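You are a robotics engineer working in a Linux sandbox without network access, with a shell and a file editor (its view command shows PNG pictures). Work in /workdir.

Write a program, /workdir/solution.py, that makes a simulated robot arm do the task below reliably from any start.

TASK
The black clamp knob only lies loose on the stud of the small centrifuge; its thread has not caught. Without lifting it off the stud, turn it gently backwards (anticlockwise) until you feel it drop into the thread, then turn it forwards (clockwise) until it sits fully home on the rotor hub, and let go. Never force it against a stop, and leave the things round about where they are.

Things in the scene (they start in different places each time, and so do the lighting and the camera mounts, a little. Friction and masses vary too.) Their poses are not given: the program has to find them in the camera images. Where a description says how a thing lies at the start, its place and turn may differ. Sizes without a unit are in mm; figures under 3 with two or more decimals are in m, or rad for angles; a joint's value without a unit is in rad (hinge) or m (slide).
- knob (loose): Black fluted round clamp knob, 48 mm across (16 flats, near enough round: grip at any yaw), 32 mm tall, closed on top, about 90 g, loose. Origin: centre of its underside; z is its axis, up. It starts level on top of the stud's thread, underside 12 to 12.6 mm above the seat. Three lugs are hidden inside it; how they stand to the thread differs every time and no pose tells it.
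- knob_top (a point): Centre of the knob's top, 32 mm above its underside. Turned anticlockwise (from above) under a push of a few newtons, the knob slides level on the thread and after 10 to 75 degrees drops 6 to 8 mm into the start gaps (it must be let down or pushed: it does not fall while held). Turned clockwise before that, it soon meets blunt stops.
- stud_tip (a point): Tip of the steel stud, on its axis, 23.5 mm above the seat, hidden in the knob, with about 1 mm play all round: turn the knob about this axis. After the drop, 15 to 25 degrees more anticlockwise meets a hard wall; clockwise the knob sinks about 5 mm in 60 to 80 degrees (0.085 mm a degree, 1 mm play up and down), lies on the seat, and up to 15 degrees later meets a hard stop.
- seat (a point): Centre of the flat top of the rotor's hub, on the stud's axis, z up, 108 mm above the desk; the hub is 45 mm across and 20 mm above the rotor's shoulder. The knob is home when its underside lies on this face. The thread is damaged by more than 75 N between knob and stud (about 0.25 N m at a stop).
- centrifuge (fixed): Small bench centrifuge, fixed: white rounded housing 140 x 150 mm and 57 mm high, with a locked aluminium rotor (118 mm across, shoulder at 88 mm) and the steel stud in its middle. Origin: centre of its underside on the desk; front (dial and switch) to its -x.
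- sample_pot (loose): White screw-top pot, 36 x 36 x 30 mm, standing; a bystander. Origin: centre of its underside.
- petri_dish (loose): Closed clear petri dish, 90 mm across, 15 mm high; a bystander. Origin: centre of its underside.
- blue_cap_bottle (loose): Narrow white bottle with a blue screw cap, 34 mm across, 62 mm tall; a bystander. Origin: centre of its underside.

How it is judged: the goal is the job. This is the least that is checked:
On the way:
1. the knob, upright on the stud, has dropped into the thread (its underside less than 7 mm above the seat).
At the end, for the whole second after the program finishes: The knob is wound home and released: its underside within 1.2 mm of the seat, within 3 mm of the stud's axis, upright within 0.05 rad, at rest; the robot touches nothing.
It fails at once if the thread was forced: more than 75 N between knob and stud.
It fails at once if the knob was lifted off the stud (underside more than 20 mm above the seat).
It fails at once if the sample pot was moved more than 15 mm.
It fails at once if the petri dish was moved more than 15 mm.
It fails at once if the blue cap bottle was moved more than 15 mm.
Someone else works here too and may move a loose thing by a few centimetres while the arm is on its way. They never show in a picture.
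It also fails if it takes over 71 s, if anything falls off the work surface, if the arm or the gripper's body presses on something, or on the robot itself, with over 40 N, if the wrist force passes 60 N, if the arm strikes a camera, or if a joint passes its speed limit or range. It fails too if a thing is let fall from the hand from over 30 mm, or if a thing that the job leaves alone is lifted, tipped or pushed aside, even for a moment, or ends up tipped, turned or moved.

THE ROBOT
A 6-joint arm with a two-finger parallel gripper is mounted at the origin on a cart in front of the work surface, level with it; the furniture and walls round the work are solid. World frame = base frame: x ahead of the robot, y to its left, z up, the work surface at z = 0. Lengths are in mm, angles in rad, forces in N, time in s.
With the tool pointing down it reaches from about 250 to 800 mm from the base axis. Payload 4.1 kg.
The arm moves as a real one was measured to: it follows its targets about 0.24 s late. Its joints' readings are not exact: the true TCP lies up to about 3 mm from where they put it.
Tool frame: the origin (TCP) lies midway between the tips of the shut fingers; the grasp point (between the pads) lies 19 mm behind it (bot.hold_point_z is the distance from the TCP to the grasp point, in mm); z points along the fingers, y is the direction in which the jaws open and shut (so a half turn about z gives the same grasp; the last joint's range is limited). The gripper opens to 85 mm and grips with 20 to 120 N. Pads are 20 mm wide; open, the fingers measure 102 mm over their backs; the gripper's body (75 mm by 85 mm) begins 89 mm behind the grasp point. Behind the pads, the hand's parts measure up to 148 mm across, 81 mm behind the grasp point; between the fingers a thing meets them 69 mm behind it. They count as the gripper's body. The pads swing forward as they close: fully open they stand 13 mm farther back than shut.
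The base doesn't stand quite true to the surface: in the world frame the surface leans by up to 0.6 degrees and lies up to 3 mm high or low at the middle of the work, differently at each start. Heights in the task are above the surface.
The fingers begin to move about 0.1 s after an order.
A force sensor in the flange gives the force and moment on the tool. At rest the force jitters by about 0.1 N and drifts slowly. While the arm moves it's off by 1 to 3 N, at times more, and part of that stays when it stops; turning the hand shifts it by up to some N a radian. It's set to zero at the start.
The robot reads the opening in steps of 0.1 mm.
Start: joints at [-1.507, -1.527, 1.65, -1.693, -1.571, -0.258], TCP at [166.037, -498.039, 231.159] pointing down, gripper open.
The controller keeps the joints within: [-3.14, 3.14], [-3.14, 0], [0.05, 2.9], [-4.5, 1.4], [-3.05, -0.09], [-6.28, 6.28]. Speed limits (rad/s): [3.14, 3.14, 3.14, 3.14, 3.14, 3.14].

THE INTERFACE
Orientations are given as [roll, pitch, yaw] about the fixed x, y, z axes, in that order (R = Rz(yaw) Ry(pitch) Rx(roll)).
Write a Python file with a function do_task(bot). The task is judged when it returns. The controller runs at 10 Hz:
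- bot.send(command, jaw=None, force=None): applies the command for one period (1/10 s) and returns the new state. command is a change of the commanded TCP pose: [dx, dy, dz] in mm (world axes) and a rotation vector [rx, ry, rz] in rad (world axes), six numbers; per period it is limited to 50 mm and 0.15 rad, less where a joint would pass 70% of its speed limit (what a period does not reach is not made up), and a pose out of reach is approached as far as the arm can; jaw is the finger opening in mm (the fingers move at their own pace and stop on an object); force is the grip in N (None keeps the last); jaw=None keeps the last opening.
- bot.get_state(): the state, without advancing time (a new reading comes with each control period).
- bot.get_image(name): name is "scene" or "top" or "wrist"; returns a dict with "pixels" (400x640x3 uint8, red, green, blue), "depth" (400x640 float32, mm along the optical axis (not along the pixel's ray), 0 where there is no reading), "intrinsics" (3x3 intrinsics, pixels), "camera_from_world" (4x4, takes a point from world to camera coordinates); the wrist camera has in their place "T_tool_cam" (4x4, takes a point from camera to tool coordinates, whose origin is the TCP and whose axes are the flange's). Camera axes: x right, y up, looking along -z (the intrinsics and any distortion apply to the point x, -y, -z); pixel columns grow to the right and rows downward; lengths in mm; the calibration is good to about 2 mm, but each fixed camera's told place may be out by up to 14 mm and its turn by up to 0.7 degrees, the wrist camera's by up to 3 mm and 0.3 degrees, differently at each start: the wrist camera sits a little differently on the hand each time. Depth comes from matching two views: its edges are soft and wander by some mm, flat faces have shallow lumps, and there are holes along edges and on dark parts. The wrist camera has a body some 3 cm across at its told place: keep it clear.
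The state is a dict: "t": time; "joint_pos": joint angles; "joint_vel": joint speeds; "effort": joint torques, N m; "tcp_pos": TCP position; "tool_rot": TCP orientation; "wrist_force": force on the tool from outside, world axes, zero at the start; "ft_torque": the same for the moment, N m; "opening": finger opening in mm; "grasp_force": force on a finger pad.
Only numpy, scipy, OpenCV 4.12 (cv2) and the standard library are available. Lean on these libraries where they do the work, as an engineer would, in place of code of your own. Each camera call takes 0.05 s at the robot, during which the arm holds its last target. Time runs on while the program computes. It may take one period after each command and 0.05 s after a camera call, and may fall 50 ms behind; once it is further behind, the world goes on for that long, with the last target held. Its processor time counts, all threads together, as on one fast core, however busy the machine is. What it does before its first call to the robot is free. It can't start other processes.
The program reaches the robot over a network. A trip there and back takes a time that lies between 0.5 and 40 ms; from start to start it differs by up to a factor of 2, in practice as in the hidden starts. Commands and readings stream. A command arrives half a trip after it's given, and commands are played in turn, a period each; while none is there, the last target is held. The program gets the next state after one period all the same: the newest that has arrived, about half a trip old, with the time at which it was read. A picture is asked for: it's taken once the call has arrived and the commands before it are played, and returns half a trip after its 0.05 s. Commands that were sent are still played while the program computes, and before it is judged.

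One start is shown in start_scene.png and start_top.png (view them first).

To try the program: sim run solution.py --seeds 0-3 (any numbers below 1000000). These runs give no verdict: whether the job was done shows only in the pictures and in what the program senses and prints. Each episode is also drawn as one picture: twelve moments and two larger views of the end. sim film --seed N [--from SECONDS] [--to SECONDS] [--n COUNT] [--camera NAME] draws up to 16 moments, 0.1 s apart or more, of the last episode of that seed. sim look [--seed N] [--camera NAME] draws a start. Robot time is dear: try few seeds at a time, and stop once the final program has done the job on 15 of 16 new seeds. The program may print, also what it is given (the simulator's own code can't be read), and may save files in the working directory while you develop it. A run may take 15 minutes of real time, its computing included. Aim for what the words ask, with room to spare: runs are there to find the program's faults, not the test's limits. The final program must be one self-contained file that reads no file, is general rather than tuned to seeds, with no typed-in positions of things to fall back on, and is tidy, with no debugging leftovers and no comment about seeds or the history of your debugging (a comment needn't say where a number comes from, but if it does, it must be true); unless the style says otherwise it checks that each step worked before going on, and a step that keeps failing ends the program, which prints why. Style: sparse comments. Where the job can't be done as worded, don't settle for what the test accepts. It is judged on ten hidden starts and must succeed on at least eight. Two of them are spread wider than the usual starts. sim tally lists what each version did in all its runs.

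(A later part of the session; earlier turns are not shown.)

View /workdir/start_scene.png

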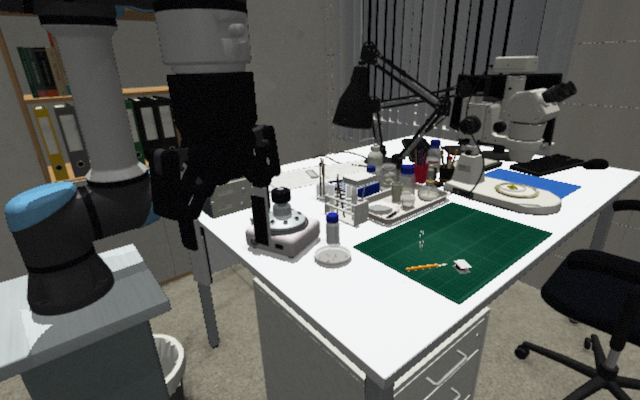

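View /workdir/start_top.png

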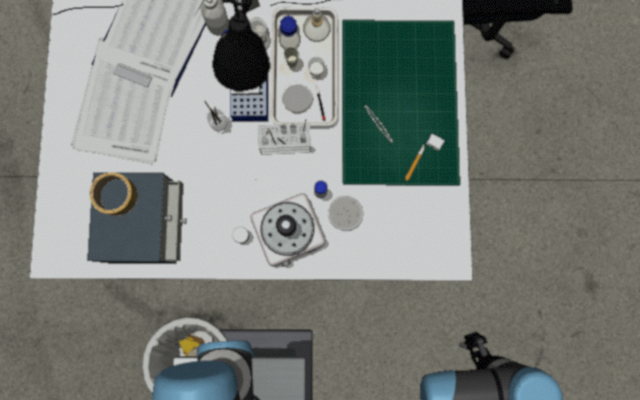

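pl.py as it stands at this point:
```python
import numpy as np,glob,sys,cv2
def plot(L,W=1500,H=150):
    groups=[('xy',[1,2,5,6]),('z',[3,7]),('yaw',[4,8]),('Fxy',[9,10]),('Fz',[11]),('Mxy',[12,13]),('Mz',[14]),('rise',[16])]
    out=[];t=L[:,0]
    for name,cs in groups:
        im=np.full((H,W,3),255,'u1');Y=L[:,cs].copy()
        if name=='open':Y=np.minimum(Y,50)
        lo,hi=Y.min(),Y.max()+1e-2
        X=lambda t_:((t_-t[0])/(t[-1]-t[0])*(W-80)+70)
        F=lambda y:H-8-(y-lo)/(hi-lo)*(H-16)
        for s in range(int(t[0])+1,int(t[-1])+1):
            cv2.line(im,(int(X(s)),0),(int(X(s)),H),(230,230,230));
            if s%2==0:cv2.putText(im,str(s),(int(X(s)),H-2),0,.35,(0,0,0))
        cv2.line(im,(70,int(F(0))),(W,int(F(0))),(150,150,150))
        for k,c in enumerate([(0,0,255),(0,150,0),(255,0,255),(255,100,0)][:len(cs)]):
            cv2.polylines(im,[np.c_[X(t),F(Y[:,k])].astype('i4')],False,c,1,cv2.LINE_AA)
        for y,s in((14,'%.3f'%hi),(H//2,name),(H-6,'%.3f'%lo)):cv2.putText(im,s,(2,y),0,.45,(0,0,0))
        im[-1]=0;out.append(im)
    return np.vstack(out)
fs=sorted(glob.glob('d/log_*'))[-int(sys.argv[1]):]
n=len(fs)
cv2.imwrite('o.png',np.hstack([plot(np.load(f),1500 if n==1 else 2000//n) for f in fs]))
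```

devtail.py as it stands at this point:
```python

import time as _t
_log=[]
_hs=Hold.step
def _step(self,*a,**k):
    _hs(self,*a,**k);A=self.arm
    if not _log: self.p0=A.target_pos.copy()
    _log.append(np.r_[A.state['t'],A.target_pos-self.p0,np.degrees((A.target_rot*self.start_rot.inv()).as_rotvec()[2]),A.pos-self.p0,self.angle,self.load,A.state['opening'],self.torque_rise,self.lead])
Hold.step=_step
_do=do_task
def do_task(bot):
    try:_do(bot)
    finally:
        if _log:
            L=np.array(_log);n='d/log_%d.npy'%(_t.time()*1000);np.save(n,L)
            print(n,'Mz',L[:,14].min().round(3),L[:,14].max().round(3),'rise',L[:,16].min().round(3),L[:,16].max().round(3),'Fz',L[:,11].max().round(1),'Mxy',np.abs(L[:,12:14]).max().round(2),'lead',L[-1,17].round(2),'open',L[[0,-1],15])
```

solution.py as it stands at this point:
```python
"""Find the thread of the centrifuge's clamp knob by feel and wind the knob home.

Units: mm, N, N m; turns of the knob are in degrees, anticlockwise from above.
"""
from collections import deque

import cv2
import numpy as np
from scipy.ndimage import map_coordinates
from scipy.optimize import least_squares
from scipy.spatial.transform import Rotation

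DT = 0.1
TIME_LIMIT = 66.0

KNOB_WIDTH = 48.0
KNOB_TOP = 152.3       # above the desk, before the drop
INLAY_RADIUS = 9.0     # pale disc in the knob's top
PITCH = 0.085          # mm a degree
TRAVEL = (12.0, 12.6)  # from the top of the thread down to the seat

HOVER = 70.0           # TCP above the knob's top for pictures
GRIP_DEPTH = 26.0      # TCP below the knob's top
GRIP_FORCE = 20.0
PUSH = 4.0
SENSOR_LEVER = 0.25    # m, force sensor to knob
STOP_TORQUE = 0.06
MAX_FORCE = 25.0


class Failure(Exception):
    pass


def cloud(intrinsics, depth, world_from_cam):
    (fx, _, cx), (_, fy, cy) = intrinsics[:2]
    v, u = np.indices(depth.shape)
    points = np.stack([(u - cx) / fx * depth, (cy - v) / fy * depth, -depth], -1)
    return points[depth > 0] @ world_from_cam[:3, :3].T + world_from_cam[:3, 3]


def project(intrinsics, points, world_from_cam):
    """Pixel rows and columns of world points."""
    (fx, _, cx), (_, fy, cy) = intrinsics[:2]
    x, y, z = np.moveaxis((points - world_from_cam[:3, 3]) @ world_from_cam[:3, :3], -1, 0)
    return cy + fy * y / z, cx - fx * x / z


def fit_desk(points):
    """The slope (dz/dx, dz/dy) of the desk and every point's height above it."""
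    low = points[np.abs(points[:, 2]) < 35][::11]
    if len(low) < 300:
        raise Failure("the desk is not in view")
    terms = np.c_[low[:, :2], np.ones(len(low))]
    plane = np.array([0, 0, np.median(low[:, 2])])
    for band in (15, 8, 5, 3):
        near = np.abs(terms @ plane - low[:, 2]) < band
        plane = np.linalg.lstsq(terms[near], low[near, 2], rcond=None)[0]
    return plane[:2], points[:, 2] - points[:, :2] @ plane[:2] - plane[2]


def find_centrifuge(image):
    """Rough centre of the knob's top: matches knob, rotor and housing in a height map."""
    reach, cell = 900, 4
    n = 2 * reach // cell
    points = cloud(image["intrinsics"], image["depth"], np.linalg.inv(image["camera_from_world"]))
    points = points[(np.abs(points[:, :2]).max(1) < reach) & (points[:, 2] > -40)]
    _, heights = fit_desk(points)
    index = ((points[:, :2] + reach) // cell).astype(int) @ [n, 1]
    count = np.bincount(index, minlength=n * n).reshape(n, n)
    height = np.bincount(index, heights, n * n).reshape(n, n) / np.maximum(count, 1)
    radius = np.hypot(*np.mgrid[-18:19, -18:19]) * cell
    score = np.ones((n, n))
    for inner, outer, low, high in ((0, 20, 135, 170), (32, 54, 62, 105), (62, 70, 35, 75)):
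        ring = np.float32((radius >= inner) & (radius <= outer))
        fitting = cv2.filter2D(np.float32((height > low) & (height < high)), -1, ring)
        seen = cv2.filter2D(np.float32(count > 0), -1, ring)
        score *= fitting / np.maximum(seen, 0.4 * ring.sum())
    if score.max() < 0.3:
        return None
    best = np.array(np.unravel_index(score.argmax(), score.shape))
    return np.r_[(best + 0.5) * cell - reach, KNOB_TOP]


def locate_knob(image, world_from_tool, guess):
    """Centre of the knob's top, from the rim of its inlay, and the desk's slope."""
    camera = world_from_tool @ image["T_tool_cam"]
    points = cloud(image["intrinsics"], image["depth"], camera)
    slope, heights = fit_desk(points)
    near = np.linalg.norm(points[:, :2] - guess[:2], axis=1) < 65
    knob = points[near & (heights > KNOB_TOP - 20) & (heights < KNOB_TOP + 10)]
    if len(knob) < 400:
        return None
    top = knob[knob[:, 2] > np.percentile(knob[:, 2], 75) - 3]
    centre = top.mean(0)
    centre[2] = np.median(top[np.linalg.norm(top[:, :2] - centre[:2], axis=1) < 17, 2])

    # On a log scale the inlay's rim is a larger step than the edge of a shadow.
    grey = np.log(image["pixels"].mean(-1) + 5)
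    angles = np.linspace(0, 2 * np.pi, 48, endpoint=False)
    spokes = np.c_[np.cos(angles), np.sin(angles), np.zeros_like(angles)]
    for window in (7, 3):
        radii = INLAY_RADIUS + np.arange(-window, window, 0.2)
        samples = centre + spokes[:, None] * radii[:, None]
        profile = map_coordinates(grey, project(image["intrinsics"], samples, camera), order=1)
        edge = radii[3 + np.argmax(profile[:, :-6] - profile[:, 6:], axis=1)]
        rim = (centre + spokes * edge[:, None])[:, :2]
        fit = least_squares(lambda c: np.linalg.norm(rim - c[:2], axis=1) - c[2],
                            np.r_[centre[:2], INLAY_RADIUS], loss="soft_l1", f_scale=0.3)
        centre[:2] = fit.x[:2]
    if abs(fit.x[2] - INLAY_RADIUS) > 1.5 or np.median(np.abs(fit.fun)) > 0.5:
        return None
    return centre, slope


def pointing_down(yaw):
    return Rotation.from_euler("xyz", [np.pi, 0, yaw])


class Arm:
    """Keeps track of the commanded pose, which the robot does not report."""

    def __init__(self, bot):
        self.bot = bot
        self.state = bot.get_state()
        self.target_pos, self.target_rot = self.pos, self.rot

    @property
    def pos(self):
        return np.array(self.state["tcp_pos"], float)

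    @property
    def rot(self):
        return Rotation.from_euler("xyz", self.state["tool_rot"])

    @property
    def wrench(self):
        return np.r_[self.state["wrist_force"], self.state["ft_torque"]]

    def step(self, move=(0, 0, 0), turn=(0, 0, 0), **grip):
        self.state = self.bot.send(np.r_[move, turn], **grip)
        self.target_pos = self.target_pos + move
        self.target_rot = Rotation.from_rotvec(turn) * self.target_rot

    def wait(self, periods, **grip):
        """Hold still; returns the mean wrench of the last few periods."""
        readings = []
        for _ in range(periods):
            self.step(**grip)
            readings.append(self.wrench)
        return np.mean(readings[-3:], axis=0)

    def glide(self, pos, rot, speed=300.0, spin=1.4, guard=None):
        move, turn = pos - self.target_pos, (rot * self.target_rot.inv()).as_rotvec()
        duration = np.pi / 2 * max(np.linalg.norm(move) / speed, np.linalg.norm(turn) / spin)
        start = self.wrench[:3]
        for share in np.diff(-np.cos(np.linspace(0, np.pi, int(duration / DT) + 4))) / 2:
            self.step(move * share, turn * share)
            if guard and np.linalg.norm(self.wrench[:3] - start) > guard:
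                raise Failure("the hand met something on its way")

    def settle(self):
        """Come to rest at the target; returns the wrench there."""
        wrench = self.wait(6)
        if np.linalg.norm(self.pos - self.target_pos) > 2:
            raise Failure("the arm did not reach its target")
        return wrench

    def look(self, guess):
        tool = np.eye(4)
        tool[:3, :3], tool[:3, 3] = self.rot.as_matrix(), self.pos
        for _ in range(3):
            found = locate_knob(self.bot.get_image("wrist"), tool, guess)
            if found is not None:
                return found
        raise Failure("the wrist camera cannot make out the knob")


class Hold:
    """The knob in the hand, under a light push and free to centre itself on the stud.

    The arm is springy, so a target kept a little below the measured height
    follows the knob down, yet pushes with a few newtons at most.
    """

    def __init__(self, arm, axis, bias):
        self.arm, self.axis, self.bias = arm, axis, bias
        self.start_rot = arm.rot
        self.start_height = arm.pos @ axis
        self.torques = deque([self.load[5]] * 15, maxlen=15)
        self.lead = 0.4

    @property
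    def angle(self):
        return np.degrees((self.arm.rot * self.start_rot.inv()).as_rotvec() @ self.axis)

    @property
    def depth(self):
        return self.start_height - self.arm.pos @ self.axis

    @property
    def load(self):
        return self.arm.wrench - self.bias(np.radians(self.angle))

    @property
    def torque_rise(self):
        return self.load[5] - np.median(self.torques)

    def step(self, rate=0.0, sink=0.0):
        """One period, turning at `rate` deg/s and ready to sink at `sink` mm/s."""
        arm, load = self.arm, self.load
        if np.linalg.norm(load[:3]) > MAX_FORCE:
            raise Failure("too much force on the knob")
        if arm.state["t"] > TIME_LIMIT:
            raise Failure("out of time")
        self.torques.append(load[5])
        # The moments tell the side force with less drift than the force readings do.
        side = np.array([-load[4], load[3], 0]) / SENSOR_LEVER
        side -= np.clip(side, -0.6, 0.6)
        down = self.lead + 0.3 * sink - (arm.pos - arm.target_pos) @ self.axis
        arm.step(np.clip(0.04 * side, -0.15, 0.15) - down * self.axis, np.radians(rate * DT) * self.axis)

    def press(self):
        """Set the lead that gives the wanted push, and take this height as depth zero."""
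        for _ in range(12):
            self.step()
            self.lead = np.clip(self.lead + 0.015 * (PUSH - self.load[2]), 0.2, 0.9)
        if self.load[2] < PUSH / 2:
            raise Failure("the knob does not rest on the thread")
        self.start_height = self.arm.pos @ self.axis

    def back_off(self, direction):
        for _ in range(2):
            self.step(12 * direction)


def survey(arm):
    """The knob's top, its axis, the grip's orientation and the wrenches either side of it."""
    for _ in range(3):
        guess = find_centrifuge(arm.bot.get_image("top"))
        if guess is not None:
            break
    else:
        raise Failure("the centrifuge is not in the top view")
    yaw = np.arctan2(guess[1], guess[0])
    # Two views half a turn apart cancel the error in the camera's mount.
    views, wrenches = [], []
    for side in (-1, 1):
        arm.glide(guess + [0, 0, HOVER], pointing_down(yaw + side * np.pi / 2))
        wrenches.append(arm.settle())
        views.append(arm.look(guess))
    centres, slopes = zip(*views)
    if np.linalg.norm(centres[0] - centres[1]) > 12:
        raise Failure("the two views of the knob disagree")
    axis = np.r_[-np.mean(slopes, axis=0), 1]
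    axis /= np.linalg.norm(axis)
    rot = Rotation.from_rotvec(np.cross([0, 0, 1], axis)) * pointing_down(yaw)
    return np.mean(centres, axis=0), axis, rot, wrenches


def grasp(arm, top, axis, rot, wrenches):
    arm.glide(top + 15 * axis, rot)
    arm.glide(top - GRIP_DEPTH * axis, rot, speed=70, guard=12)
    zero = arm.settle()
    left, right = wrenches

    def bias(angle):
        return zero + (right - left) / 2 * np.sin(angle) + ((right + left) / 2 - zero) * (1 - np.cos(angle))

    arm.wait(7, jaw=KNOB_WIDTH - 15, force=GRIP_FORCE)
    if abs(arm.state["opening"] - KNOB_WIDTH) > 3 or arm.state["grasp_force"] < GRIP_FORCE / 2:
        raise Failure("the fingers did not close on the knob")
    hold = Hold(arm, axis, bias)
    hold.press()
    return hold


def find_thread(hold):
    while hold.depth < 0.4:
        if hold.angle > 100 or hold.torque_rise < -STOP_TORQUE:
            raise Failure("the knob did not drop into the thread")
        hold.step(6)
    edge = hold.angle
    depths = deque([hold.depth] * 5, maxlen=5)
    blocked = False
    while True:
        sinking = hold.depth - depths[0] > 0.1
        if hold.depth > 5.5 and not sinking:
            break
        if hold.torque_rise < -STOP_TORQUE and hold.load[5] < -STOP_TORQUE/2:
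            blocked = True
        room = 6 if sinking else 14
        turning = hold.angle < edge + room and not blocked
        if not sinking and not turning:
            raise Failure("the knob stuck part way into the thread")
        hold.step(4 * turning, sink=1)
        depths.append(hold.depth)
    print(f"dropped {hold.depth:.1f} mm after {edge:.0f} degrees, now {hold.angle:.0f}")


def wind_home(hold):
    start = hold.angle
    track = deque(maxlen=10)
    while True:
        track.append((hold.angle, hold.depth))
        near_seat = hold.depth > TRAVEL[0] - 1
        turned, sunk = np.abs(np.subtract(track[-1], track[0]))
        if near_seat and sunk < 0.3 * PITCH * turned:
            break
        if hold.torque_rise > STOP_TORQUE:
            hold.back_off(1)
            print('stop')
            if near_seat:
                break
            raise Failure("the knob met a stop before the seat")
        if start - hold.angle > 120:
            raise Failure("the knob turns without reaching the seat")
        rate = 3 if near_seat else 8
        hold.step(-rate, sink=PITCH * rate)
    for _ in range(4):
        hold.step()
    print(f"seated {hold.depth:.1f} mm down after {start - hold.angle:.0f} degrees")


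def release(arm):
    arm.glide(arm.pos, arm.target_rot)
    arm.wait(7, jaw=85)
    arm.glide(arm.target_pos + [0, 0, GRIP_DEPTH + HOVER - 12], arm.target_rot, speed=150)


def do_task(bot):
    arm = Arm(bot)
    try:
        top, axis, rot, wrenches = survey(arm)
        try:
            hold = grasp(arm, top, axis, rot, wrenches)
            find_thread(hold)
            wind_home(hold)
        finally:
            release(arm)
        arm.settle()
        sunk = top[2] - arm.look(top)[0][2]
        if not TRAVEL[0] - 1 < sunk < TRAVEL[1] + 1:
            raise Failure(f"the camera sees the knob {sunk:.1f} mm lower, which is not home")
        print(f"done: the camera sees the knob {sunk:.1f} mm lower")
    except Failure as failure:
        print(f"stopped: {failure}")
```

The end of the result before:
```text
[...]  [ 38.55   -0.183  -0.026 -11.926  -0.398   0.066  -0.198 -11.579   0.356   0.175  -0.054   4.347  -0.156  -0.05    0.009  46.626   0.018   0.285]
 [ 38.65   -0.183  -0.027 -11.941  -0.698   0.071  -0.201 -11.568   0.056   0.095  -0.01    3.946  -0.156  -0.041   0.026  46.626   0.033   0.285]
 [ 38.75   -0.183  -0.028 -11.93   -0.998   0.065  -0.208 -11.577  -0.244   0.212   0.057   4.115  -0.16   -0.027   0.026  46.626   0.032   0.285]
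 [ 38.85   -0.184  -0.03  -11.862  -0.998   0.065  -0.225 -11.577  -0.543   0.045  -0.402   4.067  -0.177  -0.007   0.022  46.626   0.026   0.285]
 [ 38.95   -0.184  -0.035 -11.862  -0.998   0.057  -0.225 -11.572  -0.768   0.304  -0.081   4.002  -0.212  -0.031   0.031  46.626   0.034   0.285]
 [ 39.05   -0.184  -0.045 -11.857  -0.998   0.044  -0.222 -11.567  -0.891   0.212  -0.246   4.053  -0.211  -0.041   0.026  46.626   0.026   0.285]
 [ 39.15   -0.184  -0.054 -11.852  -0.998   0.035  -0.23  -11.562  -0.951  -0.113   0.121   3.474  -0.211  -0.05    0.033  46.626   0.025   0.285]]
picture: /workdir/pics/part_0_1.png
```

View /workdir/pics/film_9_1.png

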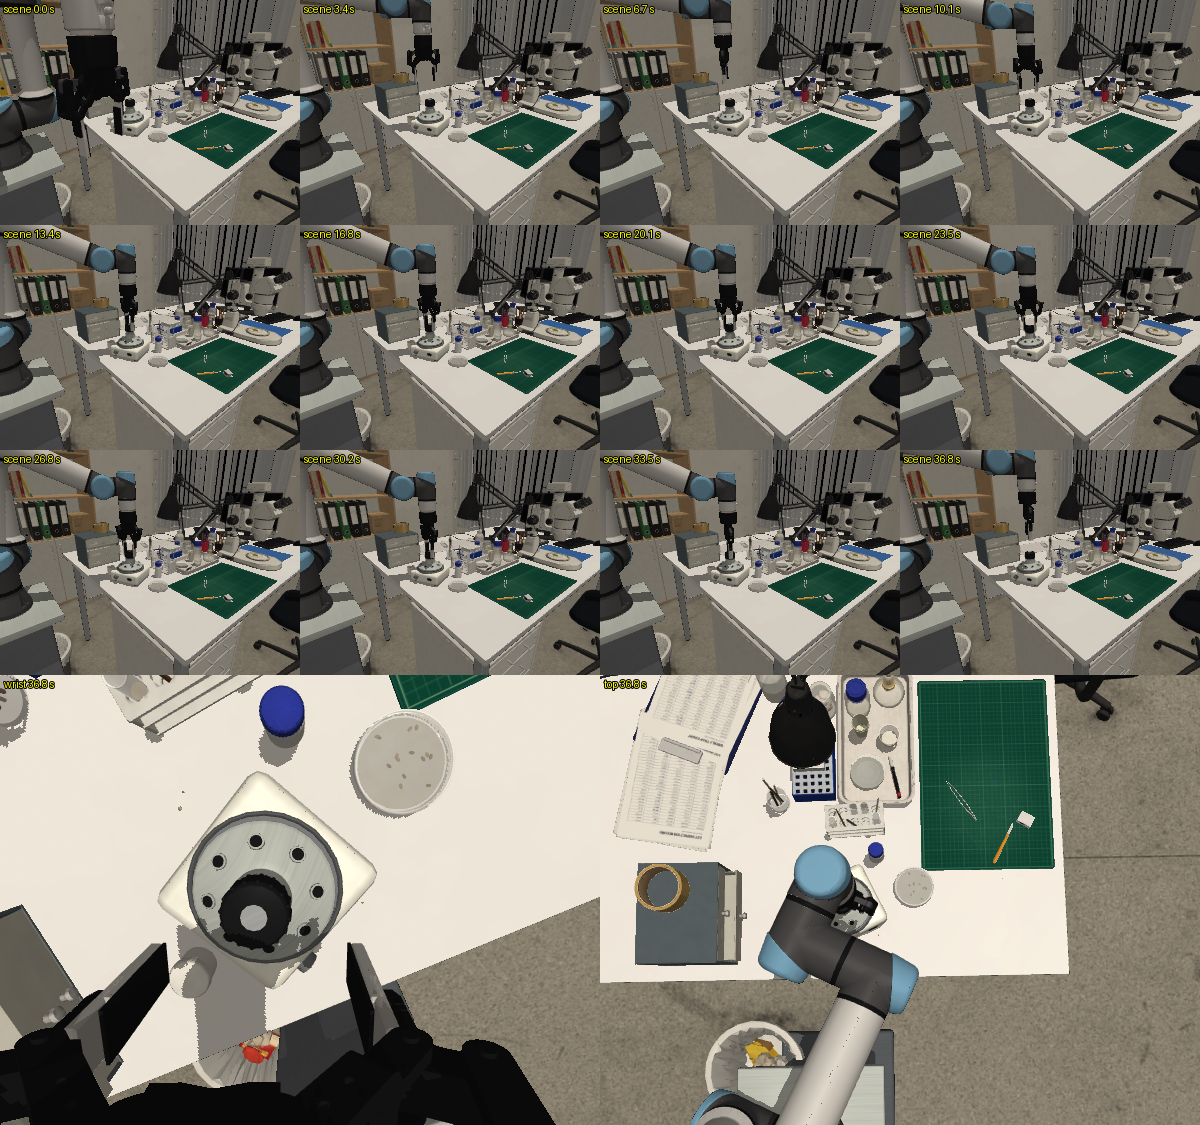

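```bash
cd /workdir; sed -i "s/self.torque_rise,self.lead\]/self.torque_rise,self.lead,A.state['joint_pos'],A.state['effort'],A.state['tool_rot']]/" devtail.py
sed -i 's/    arm.glide(arm.pos, arm.target_rot)/    arm.step((0, 0, 0.3), jaw=85)/' solution.py
cat solution.py devtail.py > dev.py && sim run dev.py --seeds 1; python3 - <<'E'
import numpy as np,glob
np.set_printoptions(suppress=True,linewidth=220,precision=3)
L=np.load(sorted(glob.glob('d/log_*'))[-1]);L=L[-25:]
print(np.c_[L[:,[0,5,6,7,8,9,10,11]],np.degrees(L[:,18:23]-L[0,18:23]),L[:,23],L[:,24:30]])
E
```

```text
seed 1: ran (36.63 s, 0.31 s of it while the program computed)
  peaks (forces smoothed over 0.04 s; joint_speed as a share of its limit): {'wrist_N': 29.5, 'joint_speed': 0.41}
  printed:
    dropped 6.4 mm after 37 degrees, now 44
    stopped: too much force on the knob
    d/log_1799218200620.npy Mz -0.059 0.017 rise -0.05 0.024 Fz 7.7 Mxy 7.33 lead 0.32 open [47.082 47.082]
seed 1 drawn, picture: /workdir/pics/film_10_1.png
1 run
[[ 31.008  -0.208  -0.1   -10.396  -7.656   0.148  -0.303   3.163   0.      0.      0.      0.      0.      6.116   0.017 -22.532 -19.717  -2.146   0.014  -0.009]
 [ 31.108  -0.216  -0.094 -10.476  -8.455   0.211   0.042   2.828   0.001   0.004   0.008  -0.012  -0.001   6.13    0.029 -22.549 -19.749  -2.167  -0.001  -0.015]
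 [ 31.208  -0.208  -0.09  -10.542  -9.254   0.095   0.198   3.106   0.001   0.009   0.014  -0.022   0.001   6.144   0.004 -22.574 -19.772  -2.166  -0.01    0.02 ]
 [ 31.308  -0.218  -0.096 -10.615 -10.055   0.045  -0.413   3.088   0.      0.013   0.021  -0.032   0.      6.158  -0.006 -22.58  -19.748  -2.161   0.008  -0.012]
 [ 31.408  -0.218  -0.098 -10.686 -10.856   0.394  -0.5     3.49   -0.001   0.017   0.028  -0.043   0.001   6.171  -0.003 -22.564 -19.765  -2.165   0.016  -0.01 ]
 [ 31.508  -0.211  -0.094 -10.76  -11.655  -0.064  -0.206   3.308   0.      0.022   0.034  -0.055   0.001   6.185   0.005 -22.555 -19.761  -2.144   0.007  -0.014]
 [ 31.608  -0.21   -0.093 -10.82  -12.447  -0.124  -0.32    3.346   0.001   0.025   0.041  -0.065   0.      6.199   0.027 -22.568 -19.767  -2.158  -0.008  -0.077]
 [ 31.708  -0.223  -0.093 -10.872 -13.11    0.085   0.022   2.598   0.      0.028   0.045  -0.071   0.      6.211   0.016 -22.717 -19.861  -2.184  -0.031  -0.065]
 [ 31.808  -0.23   -0.09  -10.909 -13.602  -0.037  -0.074   2.498   0.      0.03    0.049  -0.075   0.      6.219   0.011 -22.742 -19.891  -2.167   0.001  -0.036]
 [ 31.908  -0.231  -0.079 -10.952 -13.994   0.236   0.285   2.853   0.001   0.033   0.052  -0.08    0.001   6.226   0.007 -22.748 -19.853  -2.165  -0.003  -0.034]
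 [ 32.008  -0.224  -0.089 -10.98  -14.337  -0.002  -0.134   3.086   0.      0.035   0.055  -0.086   0.001   6.232   0.025 -22.657 -19.834  -2.169  -0.006  -0.019]
 [ 32.108  -0.225  -0.086 -11.023 -14.656   0.128  -0.148   3.231   0.001   0.037   0.06   -0.094   0.      6.238  -0.011 -22.598 -19.773  -2.18    0.011  -0.037]
 [ 32.208  -0.225  -0.093 -11.048 -14.965  -0.083  -0.143   3.381   0.      0.039   0.063  -0.098   0.      6.243  -0.003 -22.542 -19.731  -2.14   -0.014  -0.016]
 [ 32.308  -0.213  -0.098 -11.07  -15.268   0.001  -0.004   3.569   0.      0.04    0.065  -0.105   0.      6.248   0.025 -22.496 -19.696  -2.167   0.022  -0.008]
 [ 32.408  -0.21   -0.105 -11.104 -15.57   -0.051   0.29    3.523  -0.001   0.042   0.069  -0.111   0.      6.254  -0.006 -22.457 -19.685  -2.163  -0.022  -0.026]
 [ 32.508  -0.2    -0.093 -11.123 -15.87   -0.025  -0.07    3.96    0.001   0.043   0.071  -0.116   0.001   6.259  -0.016 -22.444 -19.668  -2.175  -0.014   0.002]
 [ 32.608  -0.197  -0.101 -11.144 -16.17   -0.148  -0.122   3.622   0.      0.045   0.073  -0.12    0.001   6.264  -0.026 -22.423 -19.638  -2.161  -0.01   -0.013]
 [ 32.708  -0.205  -0.095 -11.182 -16.47   -0.303  -0.034   3.731   0.001   0.047   0.076  -0.124   0.      6.269  -0.017 -22.453 -19.644  -2.144   0.024  -0.002]
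 [ 32.808  -0.215  -0.104 -11.213 -16.769   0.262   0.329   3.563  -0.002   0.047   0.08   -0.129   0.002   6.275  -0.376 -22.516 -19.582  -2.155  -0.038  -0.084]
 [ 32.908  -0.298  -0.303 -11.231 -17.035   1.182   1.635   3.684  -0.051   0.033   0.1    -0.136   0.039   6.278  -1.18  -22.549 -19.497  -2.097  -0.559  -0.089]
 [ 33.008  -0.515  -0.87  -11.212 -17.265   1.717   3.322   4.832  -0.164  -0.004   0.14   -0.149   0.104   6.28   -1.873 -22.024 -18.96   -1.95   -1.16   -0.06 ]
 [ 33.108  -0.755  -1.525 -11.133 -17.469   4.18    7.455   5.338  -0.312  -0.058   0.19   -0.164   0.206   6.281  -4.037 -21.492 -18.527  -1.849  -2.668  -0.058]
 [ 33.208  -0.928  -1.856 -11.124 -17.642   8.154  14.124   4.718  -0.461  -0.111   0.249  -0.177   0.369   6.282  -7.621 -21.794 -18.544  -1.685  -4.891  -0.043]
 [ 33.308  -1.098  -2.165 -11.122 -17.803  12.235  20.052   3.699  -0.611  -0.163   0.306  -0.186   0.538   6.282 -10.854 -22.164 -18.75   -1.536  -7.165  -0.027]
 [ 33.408  -1.196  -2.339 -11.113 -17.915  14.37   23.94    2.758  -0.713  -0.196   0.34   -0.186   0.661   6.282 -12.871 -22.546 -18.933  -1.512  -8.478   0.014]]
```

```bash
cd /workdir; python3 - <<'E'
s=open('solution.py').read()
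def rep(a,b):
    global s
    assert s.count(a)==1,a
    s=s.replace(a,b)
rep("GRIP_DEPTH = 26.0 ","SWING = 1.55           # rad; just under a quarter turn, so the wrist swings through the middle\nGRIP_DEPTH = 26.0 ")
rep("yaw + side * np.pi / 2","yaw + side * SWING")
rep("SENSOR_LEVER = 0.25    #","SENSOR_LEVER = 0.3     #")
rep("MAX_FORCE = 25.0","MAX_FORCE = 20.0")
i=s.index("    def press(self)");j=s.index("def survey")
s=s[:i]+'''    def press(self):
        """Set the lead that gives the wanted push; unless the knob drops, this is depth zero."""
        for _ in range(12):
            self.step()
            if self.depth > 0.8:
                return
            self.lead = np.clip(self.lead + 0.015 * (PUSH - self.load[2]), 0.25, 0.7)
        self.start_height = self.arm.pos @ self.axis

    def met_stop(self, direction):
        """Whether a stop resists turning this way (+1 or -1); if so, backs away from it."""
        if -direction * self.torque_rise < STOP_TORQUE:
            return False
        ahead = np.degrees((self.arm.target_rot * self.arm.rot.inv()).as_rotvec() @ self.axis)
        self.step(-(ahead + direction) / DT)
        for _ in range(5):
            self.step()
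        return True


'''+s[j:]
i=s.index("def find_thread");j=s.index("def do_task")
s=s[:i]+'''def find_thread(hold):
    """Turn anticlockwise until the knob gives way, then let it down into the start gaps."""
    stops = 0
    while hold.depth < 0.4:
        hold.step(6)
        stops += hold.met_stop(1)
        if stops > 2 or hold.angle > 95:
            raise Failure("the knob did not drop into the thread")

    # A few degrees more frees the lugs from the gaps' edges, well short of the wall.
    edge = hold.angle
    depths = deque([0.0] * 6, maxlen=6)
    while True:
        depths.append(hold.depth)
        sinking = depths[-1] - depths[0] > 0.1
        if hold.depth > 5.5 and not sinking:
            break
        turning = stops < 3 and hold.angle < edge + (4 if sinking else 11)
        if not sinking and not turning:
            raise Failure("the knob stuck part way into the thread")
        hold.step(4 * turning, sink=0.8)
        stops += turning and hold.met_stop(1)
    print(f"dropped {hold.depth:.1f} mm after {edge:.0f} degrees anticlockwise")


def wind_home(hold):
    """Turn clockwise until the knob sinks no further: it then lies on the seat."""
    start, stops = hold.angle, 0
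    track = deque(maxlen=10)
    while True:
        near_seat = hold.depth > TRAVEL[0] - 1
        rate = 3 if near_seat else 7
        hold.step(-rate, sink=PITCH * rate)
        if hold.met_stop(-1):
            stops += 1
            track.clear()
            if hold.depth > TRAVEL[0] - 0.4:
                break
            if stops > 2:
                raise Failure("the knob meets a stop above the seat")
        track.append((hold.angle, hold.depth))
        turned, sunk = np.abs(np.subtract(track[-1], track[0]))
        if near_seat and turned > 2 and sunk < 0.3 * PITCH * turned:
            break
        if start - hold.angle > 110:
            raise Failure("the knob turns without reaching the seat")
    for _ in range(4):
        hold.step()
    print(f"seated {hold.depth:.1f} mm down after {start - hold.angle:.0f} degrees clockwise")


def release(arm):
    arm.wait(8, jaw=85)
    if arm.state["opening"] < KNOB_WIDTH + 20:
        raise Failure("the fingers did not open")
    arm.glide(arm.target_pos + [0, 0, GRIP_DEPTH + HOVER], arm.target_rot, speed=150)


'''+s[j:]
open('solution.py','w').write(s)
E
cat >> devtail.py <<'E'
_ms=Hold.met_stop
def _m(self,d):
    r=_ms(self,d)
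    if r:print('STOP',d,self.arm.state['t'],self.depth)
    return r
Hold.met_stop=_m
E
sed -i "s/'open',L\[\[0,-1\],15\])/'open',L[[0,-1],15],'q6',L[:,23].min().round(2),L[:,23].max().round(2),'xy',L[-1,1:3].round(2))/" devtail.py
cat solution.py devtail.py > dev.py && sim run dev.py --seeds 1-4; python3 pl.py 4
```

View /workdir/o.png

```text
seed 1: ran (40.58 s, 0.31 s of it while the program computed)
  peaks (forces smoothed over 0.04 s; joint_speed as a share of its limit): {'wrist_N': 7.13, 'joint_speed': 0.41}
  printed:
    dropped 6.6 mm after 37 degrees anticlockwise
    seated 11.8 mm down after 65 degrees clockwise
    done: the camera sees the knob 12.0 mm lower
    d/log_1799218319229.npy Mz -0.032 0.037 rise -0.032 0.033 Fz 6.9 Mxy 0.5 lead 0.3 open [47.082 47.082] q6 -1.03 0.1 xy [-0.33 -0.15]
seed 2: ran (43.98 s, 0.62 s of it while the program computed)
  peaks (forces smoothed over 0.04 s; joint_speed as a share of its limit): {'wrist_N': 7.66, 'joint_speed': 0.41}
  printed:
    dropped 6.6 mm after 56 degrees anticlockwise
    seated 11.8 mm down after 65 degrees clockwise
    done: the camera sees the knob 12.1 mm lower
    d/log_1799218317284.npy Mz -0.033 0.033 rise -0.03 0.036 Fz 7.7 Mxy 0.46 lead 0.31 open [46.74 46.74] q6 -1.36 -0.22 xy [-0.1 -0.3]
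seed 3: ran (40.85 s, 0.68 s of it while the program computed)
  peaks (forces smoothed over 0.04 s; joint_speed as a share of its limit): {'wrist_N': 7.01, 'joint_speed': 0.41}
  printed:
    dropped 6.5 mm after 38 degrees anticlockwise
    seated 11.8 mm down after 65 degrees clockwise
    done: the camera sees the knob 12.1 mm lower
    d/log_1799218314472.npy Mz -0.034 0.028 rise -0.035 0.025 Fz 7.3 Mxy 0.44 lead 0.26 open [47.082 47.082] q6 -1.03 0.11 xy [-0.04 -0.12]
seed 4: ran (41.45 s, 0.57 s of it while the program computed)
  peaks (forces smoothed over 0.04 s; joint_speed as a share of its limit): {'wrist_N': 7.08, 'joint_speed': 0.41}
  printed:
    dropped 6.6 mm after 40 degrees anticlockwise
    seated 11.8 mm down after 65 degrees clockwise
    done: the camera sees the knob 12.1 mm lower
    d/log_1799218317901.npy Mz -0.037 0.033 rise -0.041 0.032 Fz 7.0 Mxy 0.48 lead 0.33 open [47.082 47.082] q6 -1.05 0.09 xy [-0.29 -0.14]
seed 1 drawn, picture: /workdir/pics/film_14_1.png
seed 2 drawn, picture: /workdir/pics/film_14_2.png
seed 3 drawn, picture: /workdir/pics/film_14_3.png
seed 4 drawn, picture: /workdir/pics/film_14_4.png
4 run
```

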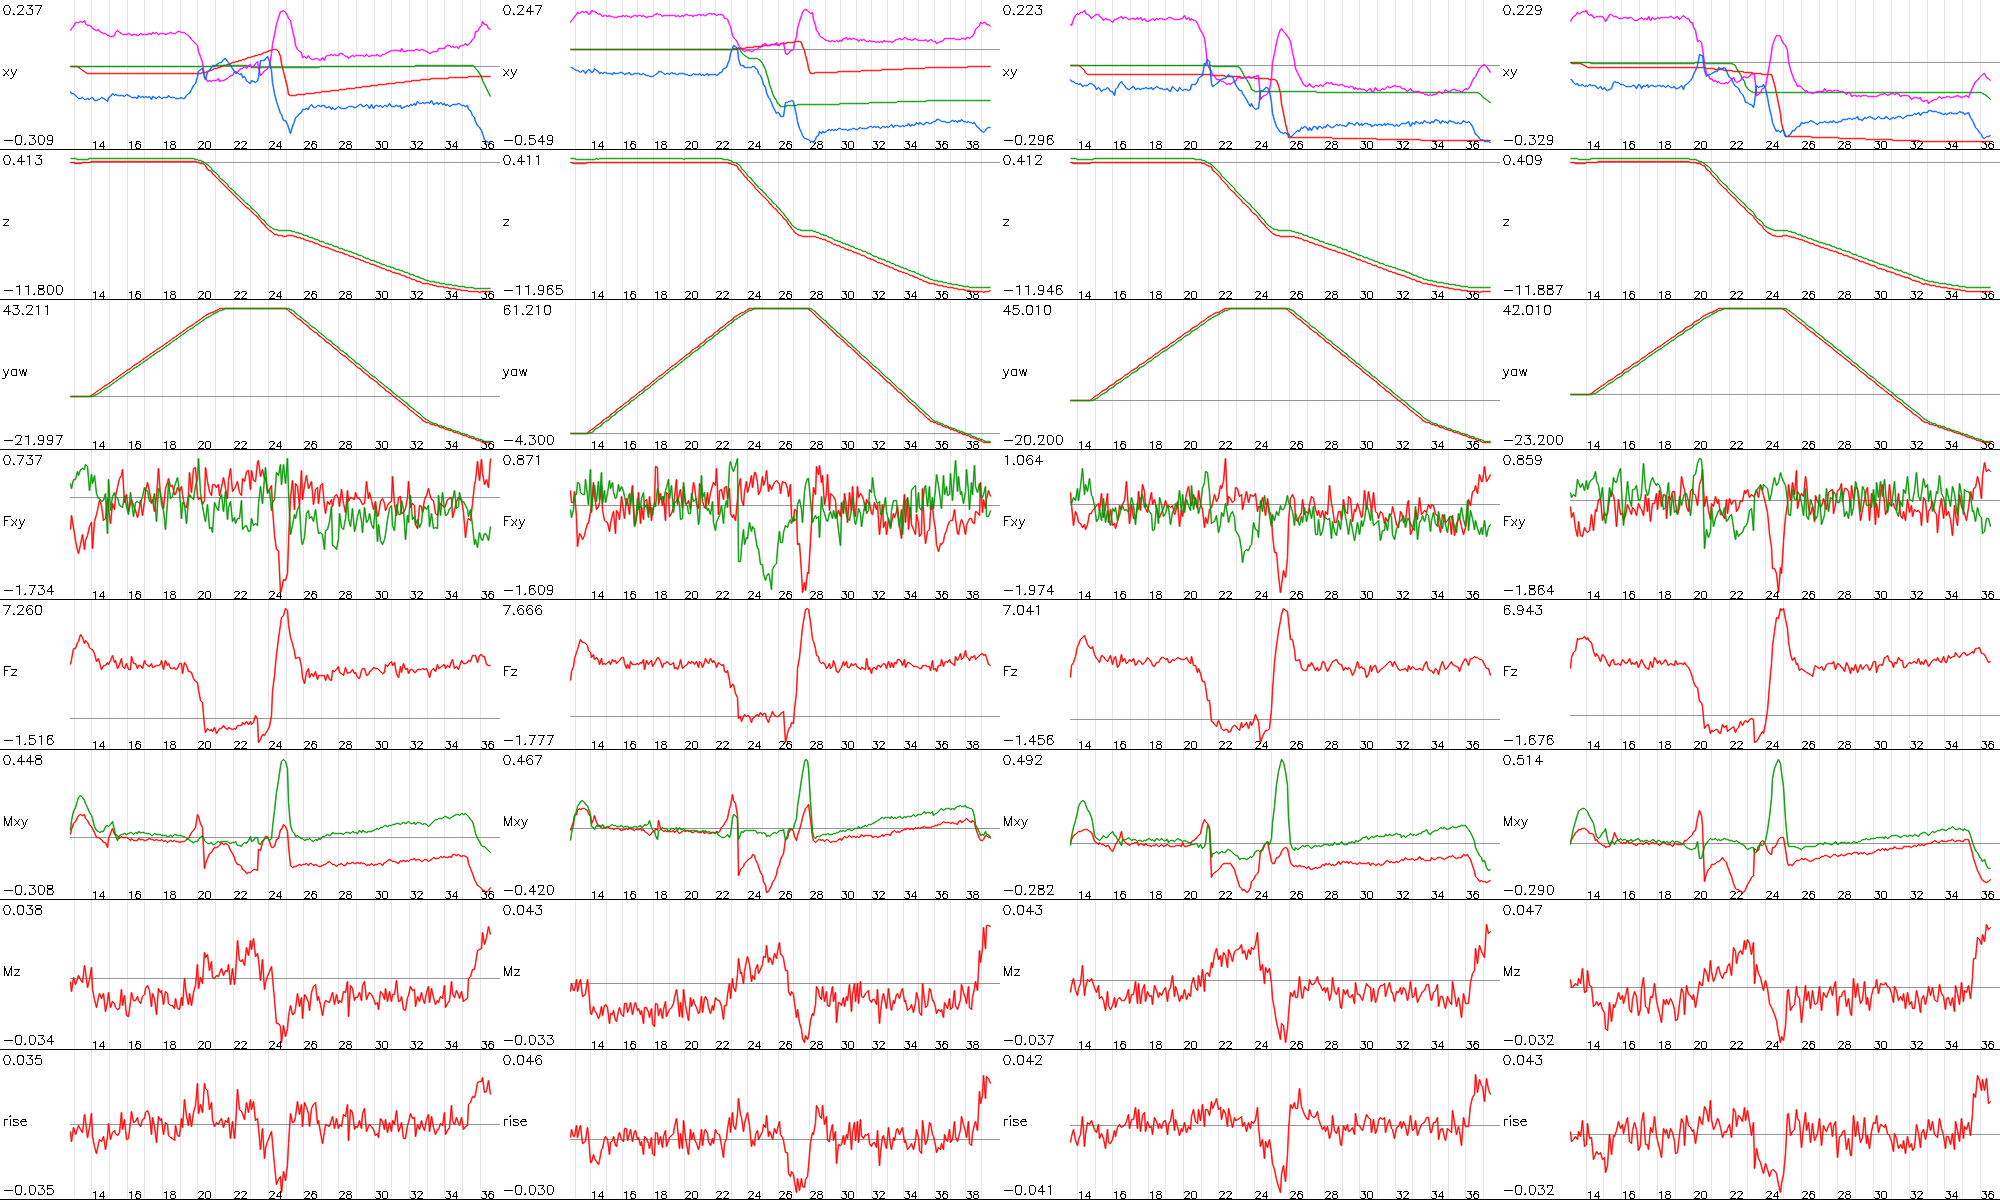

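```bash
cd /workdir; sed -i 's/(4 if sinking else 11)/(6 if sinking else 11)/' solution.py; sim run solution.py --seeds 100-107 | grep -v drawn
```

```text
seed 100: ran (42.9 s, 0.73 s of it while the program computed)
  peaks (forces smoothed over 0.04 s; joint_speed as a share of its limit): {'wrist_N': 7.38, 'joint_speed': 0.41}
  printed:
    dropped 6.4 mm after 50 degrees anticlockwise
    seated 11.8 mm down after 69 degrees clockwise
    done: the camera sees the knob 12.1 mm lower
seed 101: ran (44.33 s, 0.57 s of it while the program computed)
  peaks (forces smoothed over 0.04 s; joint_speed as a share of its limit): {'wrist_N': 7.09, 'joint_speed': 0.41}
  printed:
    dropped 6.4 mm after 57 degrees anticlockwise
    seated 11.8 mm down after 67 degrees clockwise
    done: the camera sees the knob 12.2 mm lower
seed 102: ran (42.69 s, 0.81 s of it while the program computed)
  peaks (forces smoothed over 0.04 s; joint_speed as a share of its limit): {'wrist_N': 6.95, 'joint_speed': 0.41}
  printed:
    dropped 6.3 mm after 47 degrees anticlockwise
    seated 11.8 mm down after 68 degrees clockwise
    done: the camera sees the knob 12.1 mm lower
seed 103: ran (38.98 s, 0.62 s of it while the program computed)
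  peaks (forces smoothed over 0.04 s; joint_speed as a share of its limit): {'wrist_N': 7.7, 'joint_speed': 0.41}
  printed:
    dropped 6.5 mm after 30 degrees anticlockwise
    seated 11.8 mm down after 67 degrees clockwise
    done: the camera sees the knob 12.0 mm lower
seed 104: ran (39.48 s, 0.12 s of it while the program computed)
  peaks (forces smoothed over 0.04 s; joint_speed as a share of its limit): {'wrist_N': 8.04, 'joint_speed': 0.41}
  printed:
    dropped 6.5 mm after 36 degrees anticlockwise
    seated 11.8 mm down after 67 degrees clockwise
    done: the camera sees the knob 12.1 mm lower
seed 105: ran (39.13 s, 0.16 s of it while the program computed)
  peaks (forces smoothed over 0.04 s; joint_speed as a share of its limit): {'wrist_N': 6.98, 'joint_speed': 0.41}
  printed:
    dropped 6.3 mm after 28 degrees anticlockwise
    seated 11.8 mm down after 68 degrees clockwise
    done: the camera sees the knob 12.0 mm lower
seed 106: ran (43.6 s, 0.7 s of it while the program computed)
  peaks (forces smoothed over 0.04 s; joint_speed as a share of its limit): {'wrist_N': 7.29, 'joint_speed': 0.41}
  printed:
    dropped 6.4 mm after 51 degrees anticlockwise
    seated 11.8 mm down after 67 degrees clockwise
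    done: the camera sees the knob 12.2 mm lower
seed 107: ran (42.23 s, 0.35 s of it while the program computed)
  peaks (forces smoothed over 0.04 s; joint_speed as a share of its limit): {'wrist_N': 7.12, 'joint_speed': 0.41}
  printed:
    dropped 6.4 mm after 43 degrees anticlockwise
    seated 11.8 mm down after 68 degrees clockwise
    done: the camera sees the knob 12.2 mm lower
8 run
```

```bash
cd /workdir; sim run solution.py --seeds 108-115; sim tally; cp $(ls -t pics/film_*_115.png | head -1) o.png
```

View /workdir/o.png

```text
seed 108: ran (36.77 s, 0.29 s of it while the program computed)
  peaks (forces smoothed over 0.04 s; joint_speed as a share of its limit): {'wrist_N': 7.32, 'joint_speed': 0.41}
  printed:
    dropped 6.4 mm after 17 degrees anticlockwise
    seated 11.7 mm down after 67 degrees clockwise
    done: the camera sees the knob 12.1 mm lower
seed 109: ran (39.93 s, 0.47 s of it while the program computed)
  peaks (forces smoothed over 0.04 s; joint_speed as a share of its limit): {'wrist_N': 7.8, 'joint_speed': 0.41}
  printed:
    dropped 6.4 mm after 38 degrees anticlockwise
    seated 11.8 mm down after 67 degrees clockwise
    done: the camera sees the knob 12.1 mm lower
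seed 110: ran (41.18 s, 0.57 s of it while the program computed)
  peaks (forces smoothed over 0.04 s; joint_speed as a share of its limit): {'wrist_N': 7.97, 'joint_speed': 0.41}
  printed:
    dropped 6.4 mm after 40 degrees anticlockwise
    seated 11.8 mm down after 67 degrees clockwise
    done: the camera sees the knob 12.0 mm lower
seed 111: ran (41.99 s, 0.68 s of it while the program computed)
  peaks (forces smoothed over 0.04 s; joint_speed as a share of its limit): {'wrist_N': 6.81, 'joint_speed': 0.41}
  printed:
    dropped 6.4 mm after 45 degrees anticlockwise
    seated 11.8 mm down after 68 degrees clockwise
    done: the camera sees the knob 12.2 mm lower
seed 112: ran (38.48 s, 0.17 s of it while the program computed)
  peaks (forces smoothed over 0.04 s; joint_speed as a share of its limit): {'wrist_N': 7.3, 'joint_speed': 0.41}
  printed:
    dropped 6.3 mm after 23 degrees anticlockwise
    seated 11.8 mm down after 68 degrees clockwise
    done: the camera sees the knob 12.0 mm lower
seed 113: ran (39.52 s, 0.23 s of it while the program computed)
  peaks (forces smoothed over 0.04 s; joint_speed as a share of its limit): {'wrist_N': 7.04, 'joint_speed': 0.41}
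  printed:
    dropped 6.4 mm after 33 degrees anticlockwise
    seated 11.8 mm down after 67 degrees clockwise
    done: the camera sees the knob 12.1 mm lower
seed 114: ran (40.23 s, 0.97 s of it while the program computed)
  peaks (forces smoothed over 0.04 s; joint_speed as a share of its limit): {'wrist_N': 7.8, 'joint_speed': 0.41}
  printed:
    dropped 6.4 mm after 35 degrees anticlockwise
    seated 11.8 mm down after 67 degrees clockwise
    done: the camera sees the knob 12.1 mm lower
seed 115: ran (43.97 s, 1.46 s of it while the program computed)
  peaks (forces smoothed over 0.04 s; joint_speed as a share of its limit): {'wrist_N': 7.19, 'joint_speed': 0.41}
  printed:
    dropped 6.3 mm after 46 degrees anticlockwise
    seated 11.8 mm down after 68 degrees clockwise
    done: the camera sees the knob 12.1 mm lower
seed 108 drawn, picture: /workdir/pics/film_30_108.png
seed 109 drawn, picture: /workdir/pics/film_30_109.png
seed 110 drawn, picture: /workdir/pics/film_30_110.png
seed 111 drawn, picture: /workdir/pics/film_30_111.png
seed 112 drawn, picture: /workdir/pics/film_30_112.png
seed 113 drawn, picture: /workdir/pics/film_30_113.png
seed 114 drawn, picture: /workdir/pics/film_30_114.png
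seed 115 drawn, picture: /workdir/pics/film_30_115.png
8 run
version 1, cap.py: 4 runs, on seeds 0-3; peak wrist force 0 N, highest fall 0 mm, largest shift of a thing to be left alone 0 mm
version 2, e1.py: 2 runs, on seeds 0-1; peak wrist force 0 N, highest fall 0 mm, largest shift of a thing to be left alone 0 mm
version 3, e2.py: 1 runs, on seeds 0; peak wrist force 10 N, highest fall 0 mm, largest shift of a thing to be left alone 0 mm
version 4, dev.py: 2 runs, on seeds 0-1; peak wrist force 42 N, highest fall 0 mm, largest shift of a thing to be left alone 0 mm
version 5, dev.py: 1 runs, on seeds 1; peak wrist force 30 N, highest fall 0 mm, largest shift of a thing to be left alone 0 mm
version 6, dev.py: 4 runs, on seeds 1-4; peak wrist force 8 N, highest fall 0 mm, largest shift of a thing to be left alone 0 mm
version 7, solution.py as it stands: 16 runs, on seeds 100-115; peak wrist force 8 N, highest fall 0 mm, largest shift of a thing to be left alone 0 mm
```

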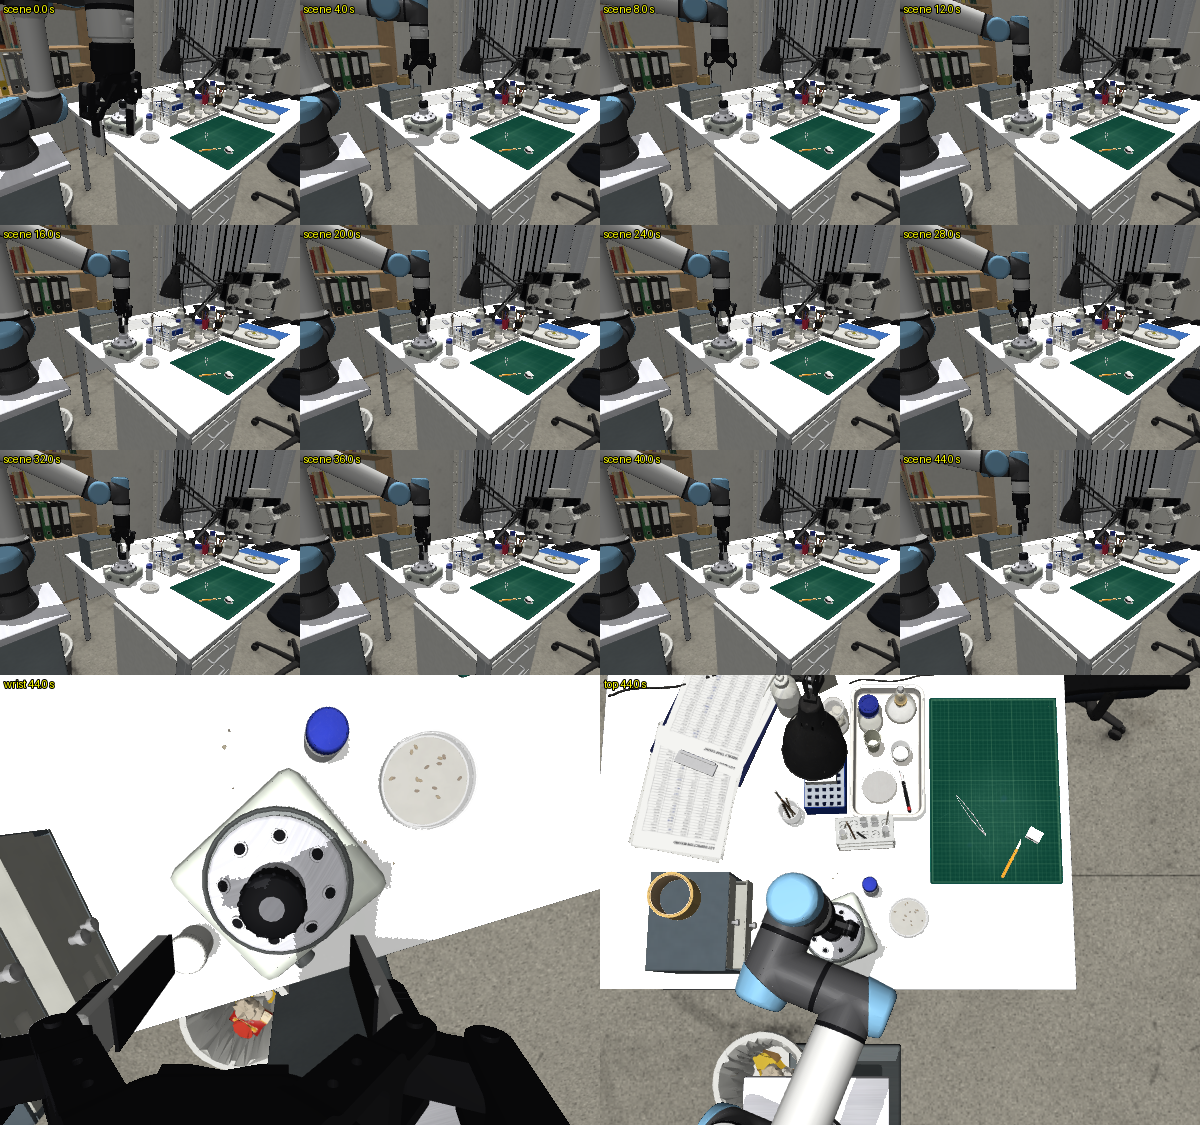

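```bash
cd /workdir; rm -rf d base.py cap.py e1.py e2.py an.py an2.py t.py dev.py devtail.py pl.py o.png __pycache__; ls; grep -n '#' solution.py
```

```text
pics
solution.py
start_scene.png
start_top.png
17:KNOB_TOP = 152.3       # above the desk, before the drop
18:INLAY_RADIUS = 9.0     # pale disc in the knob's top
19:PITCH = 0.085          # mm a degree
20:TRAVEL = (12.0, 12.6)  # from the top of the thread down to the seat
22:HOVER = 70.0           # TCP above the knob's top for pictures
23:SWING = 1.55           # rad; just under a quarter turn, so the wrist swings through the middle
24:GRIP_DEPTH = 26.0      # TCP below the knob's top
27:SENSOR_LEVER = 0.3     # m, force sensor to knob
99:    # On a log scale the inlay's rim is a larger step than the edge of a shadow.
218:        # The moments tell the side force with less drift than the force readings do.
253:    # Two views half a turn apart cancel the error in the camera's mount.
294:    # A few degrees more frees the lugs from the gaps' edges, well short of the wall.
```

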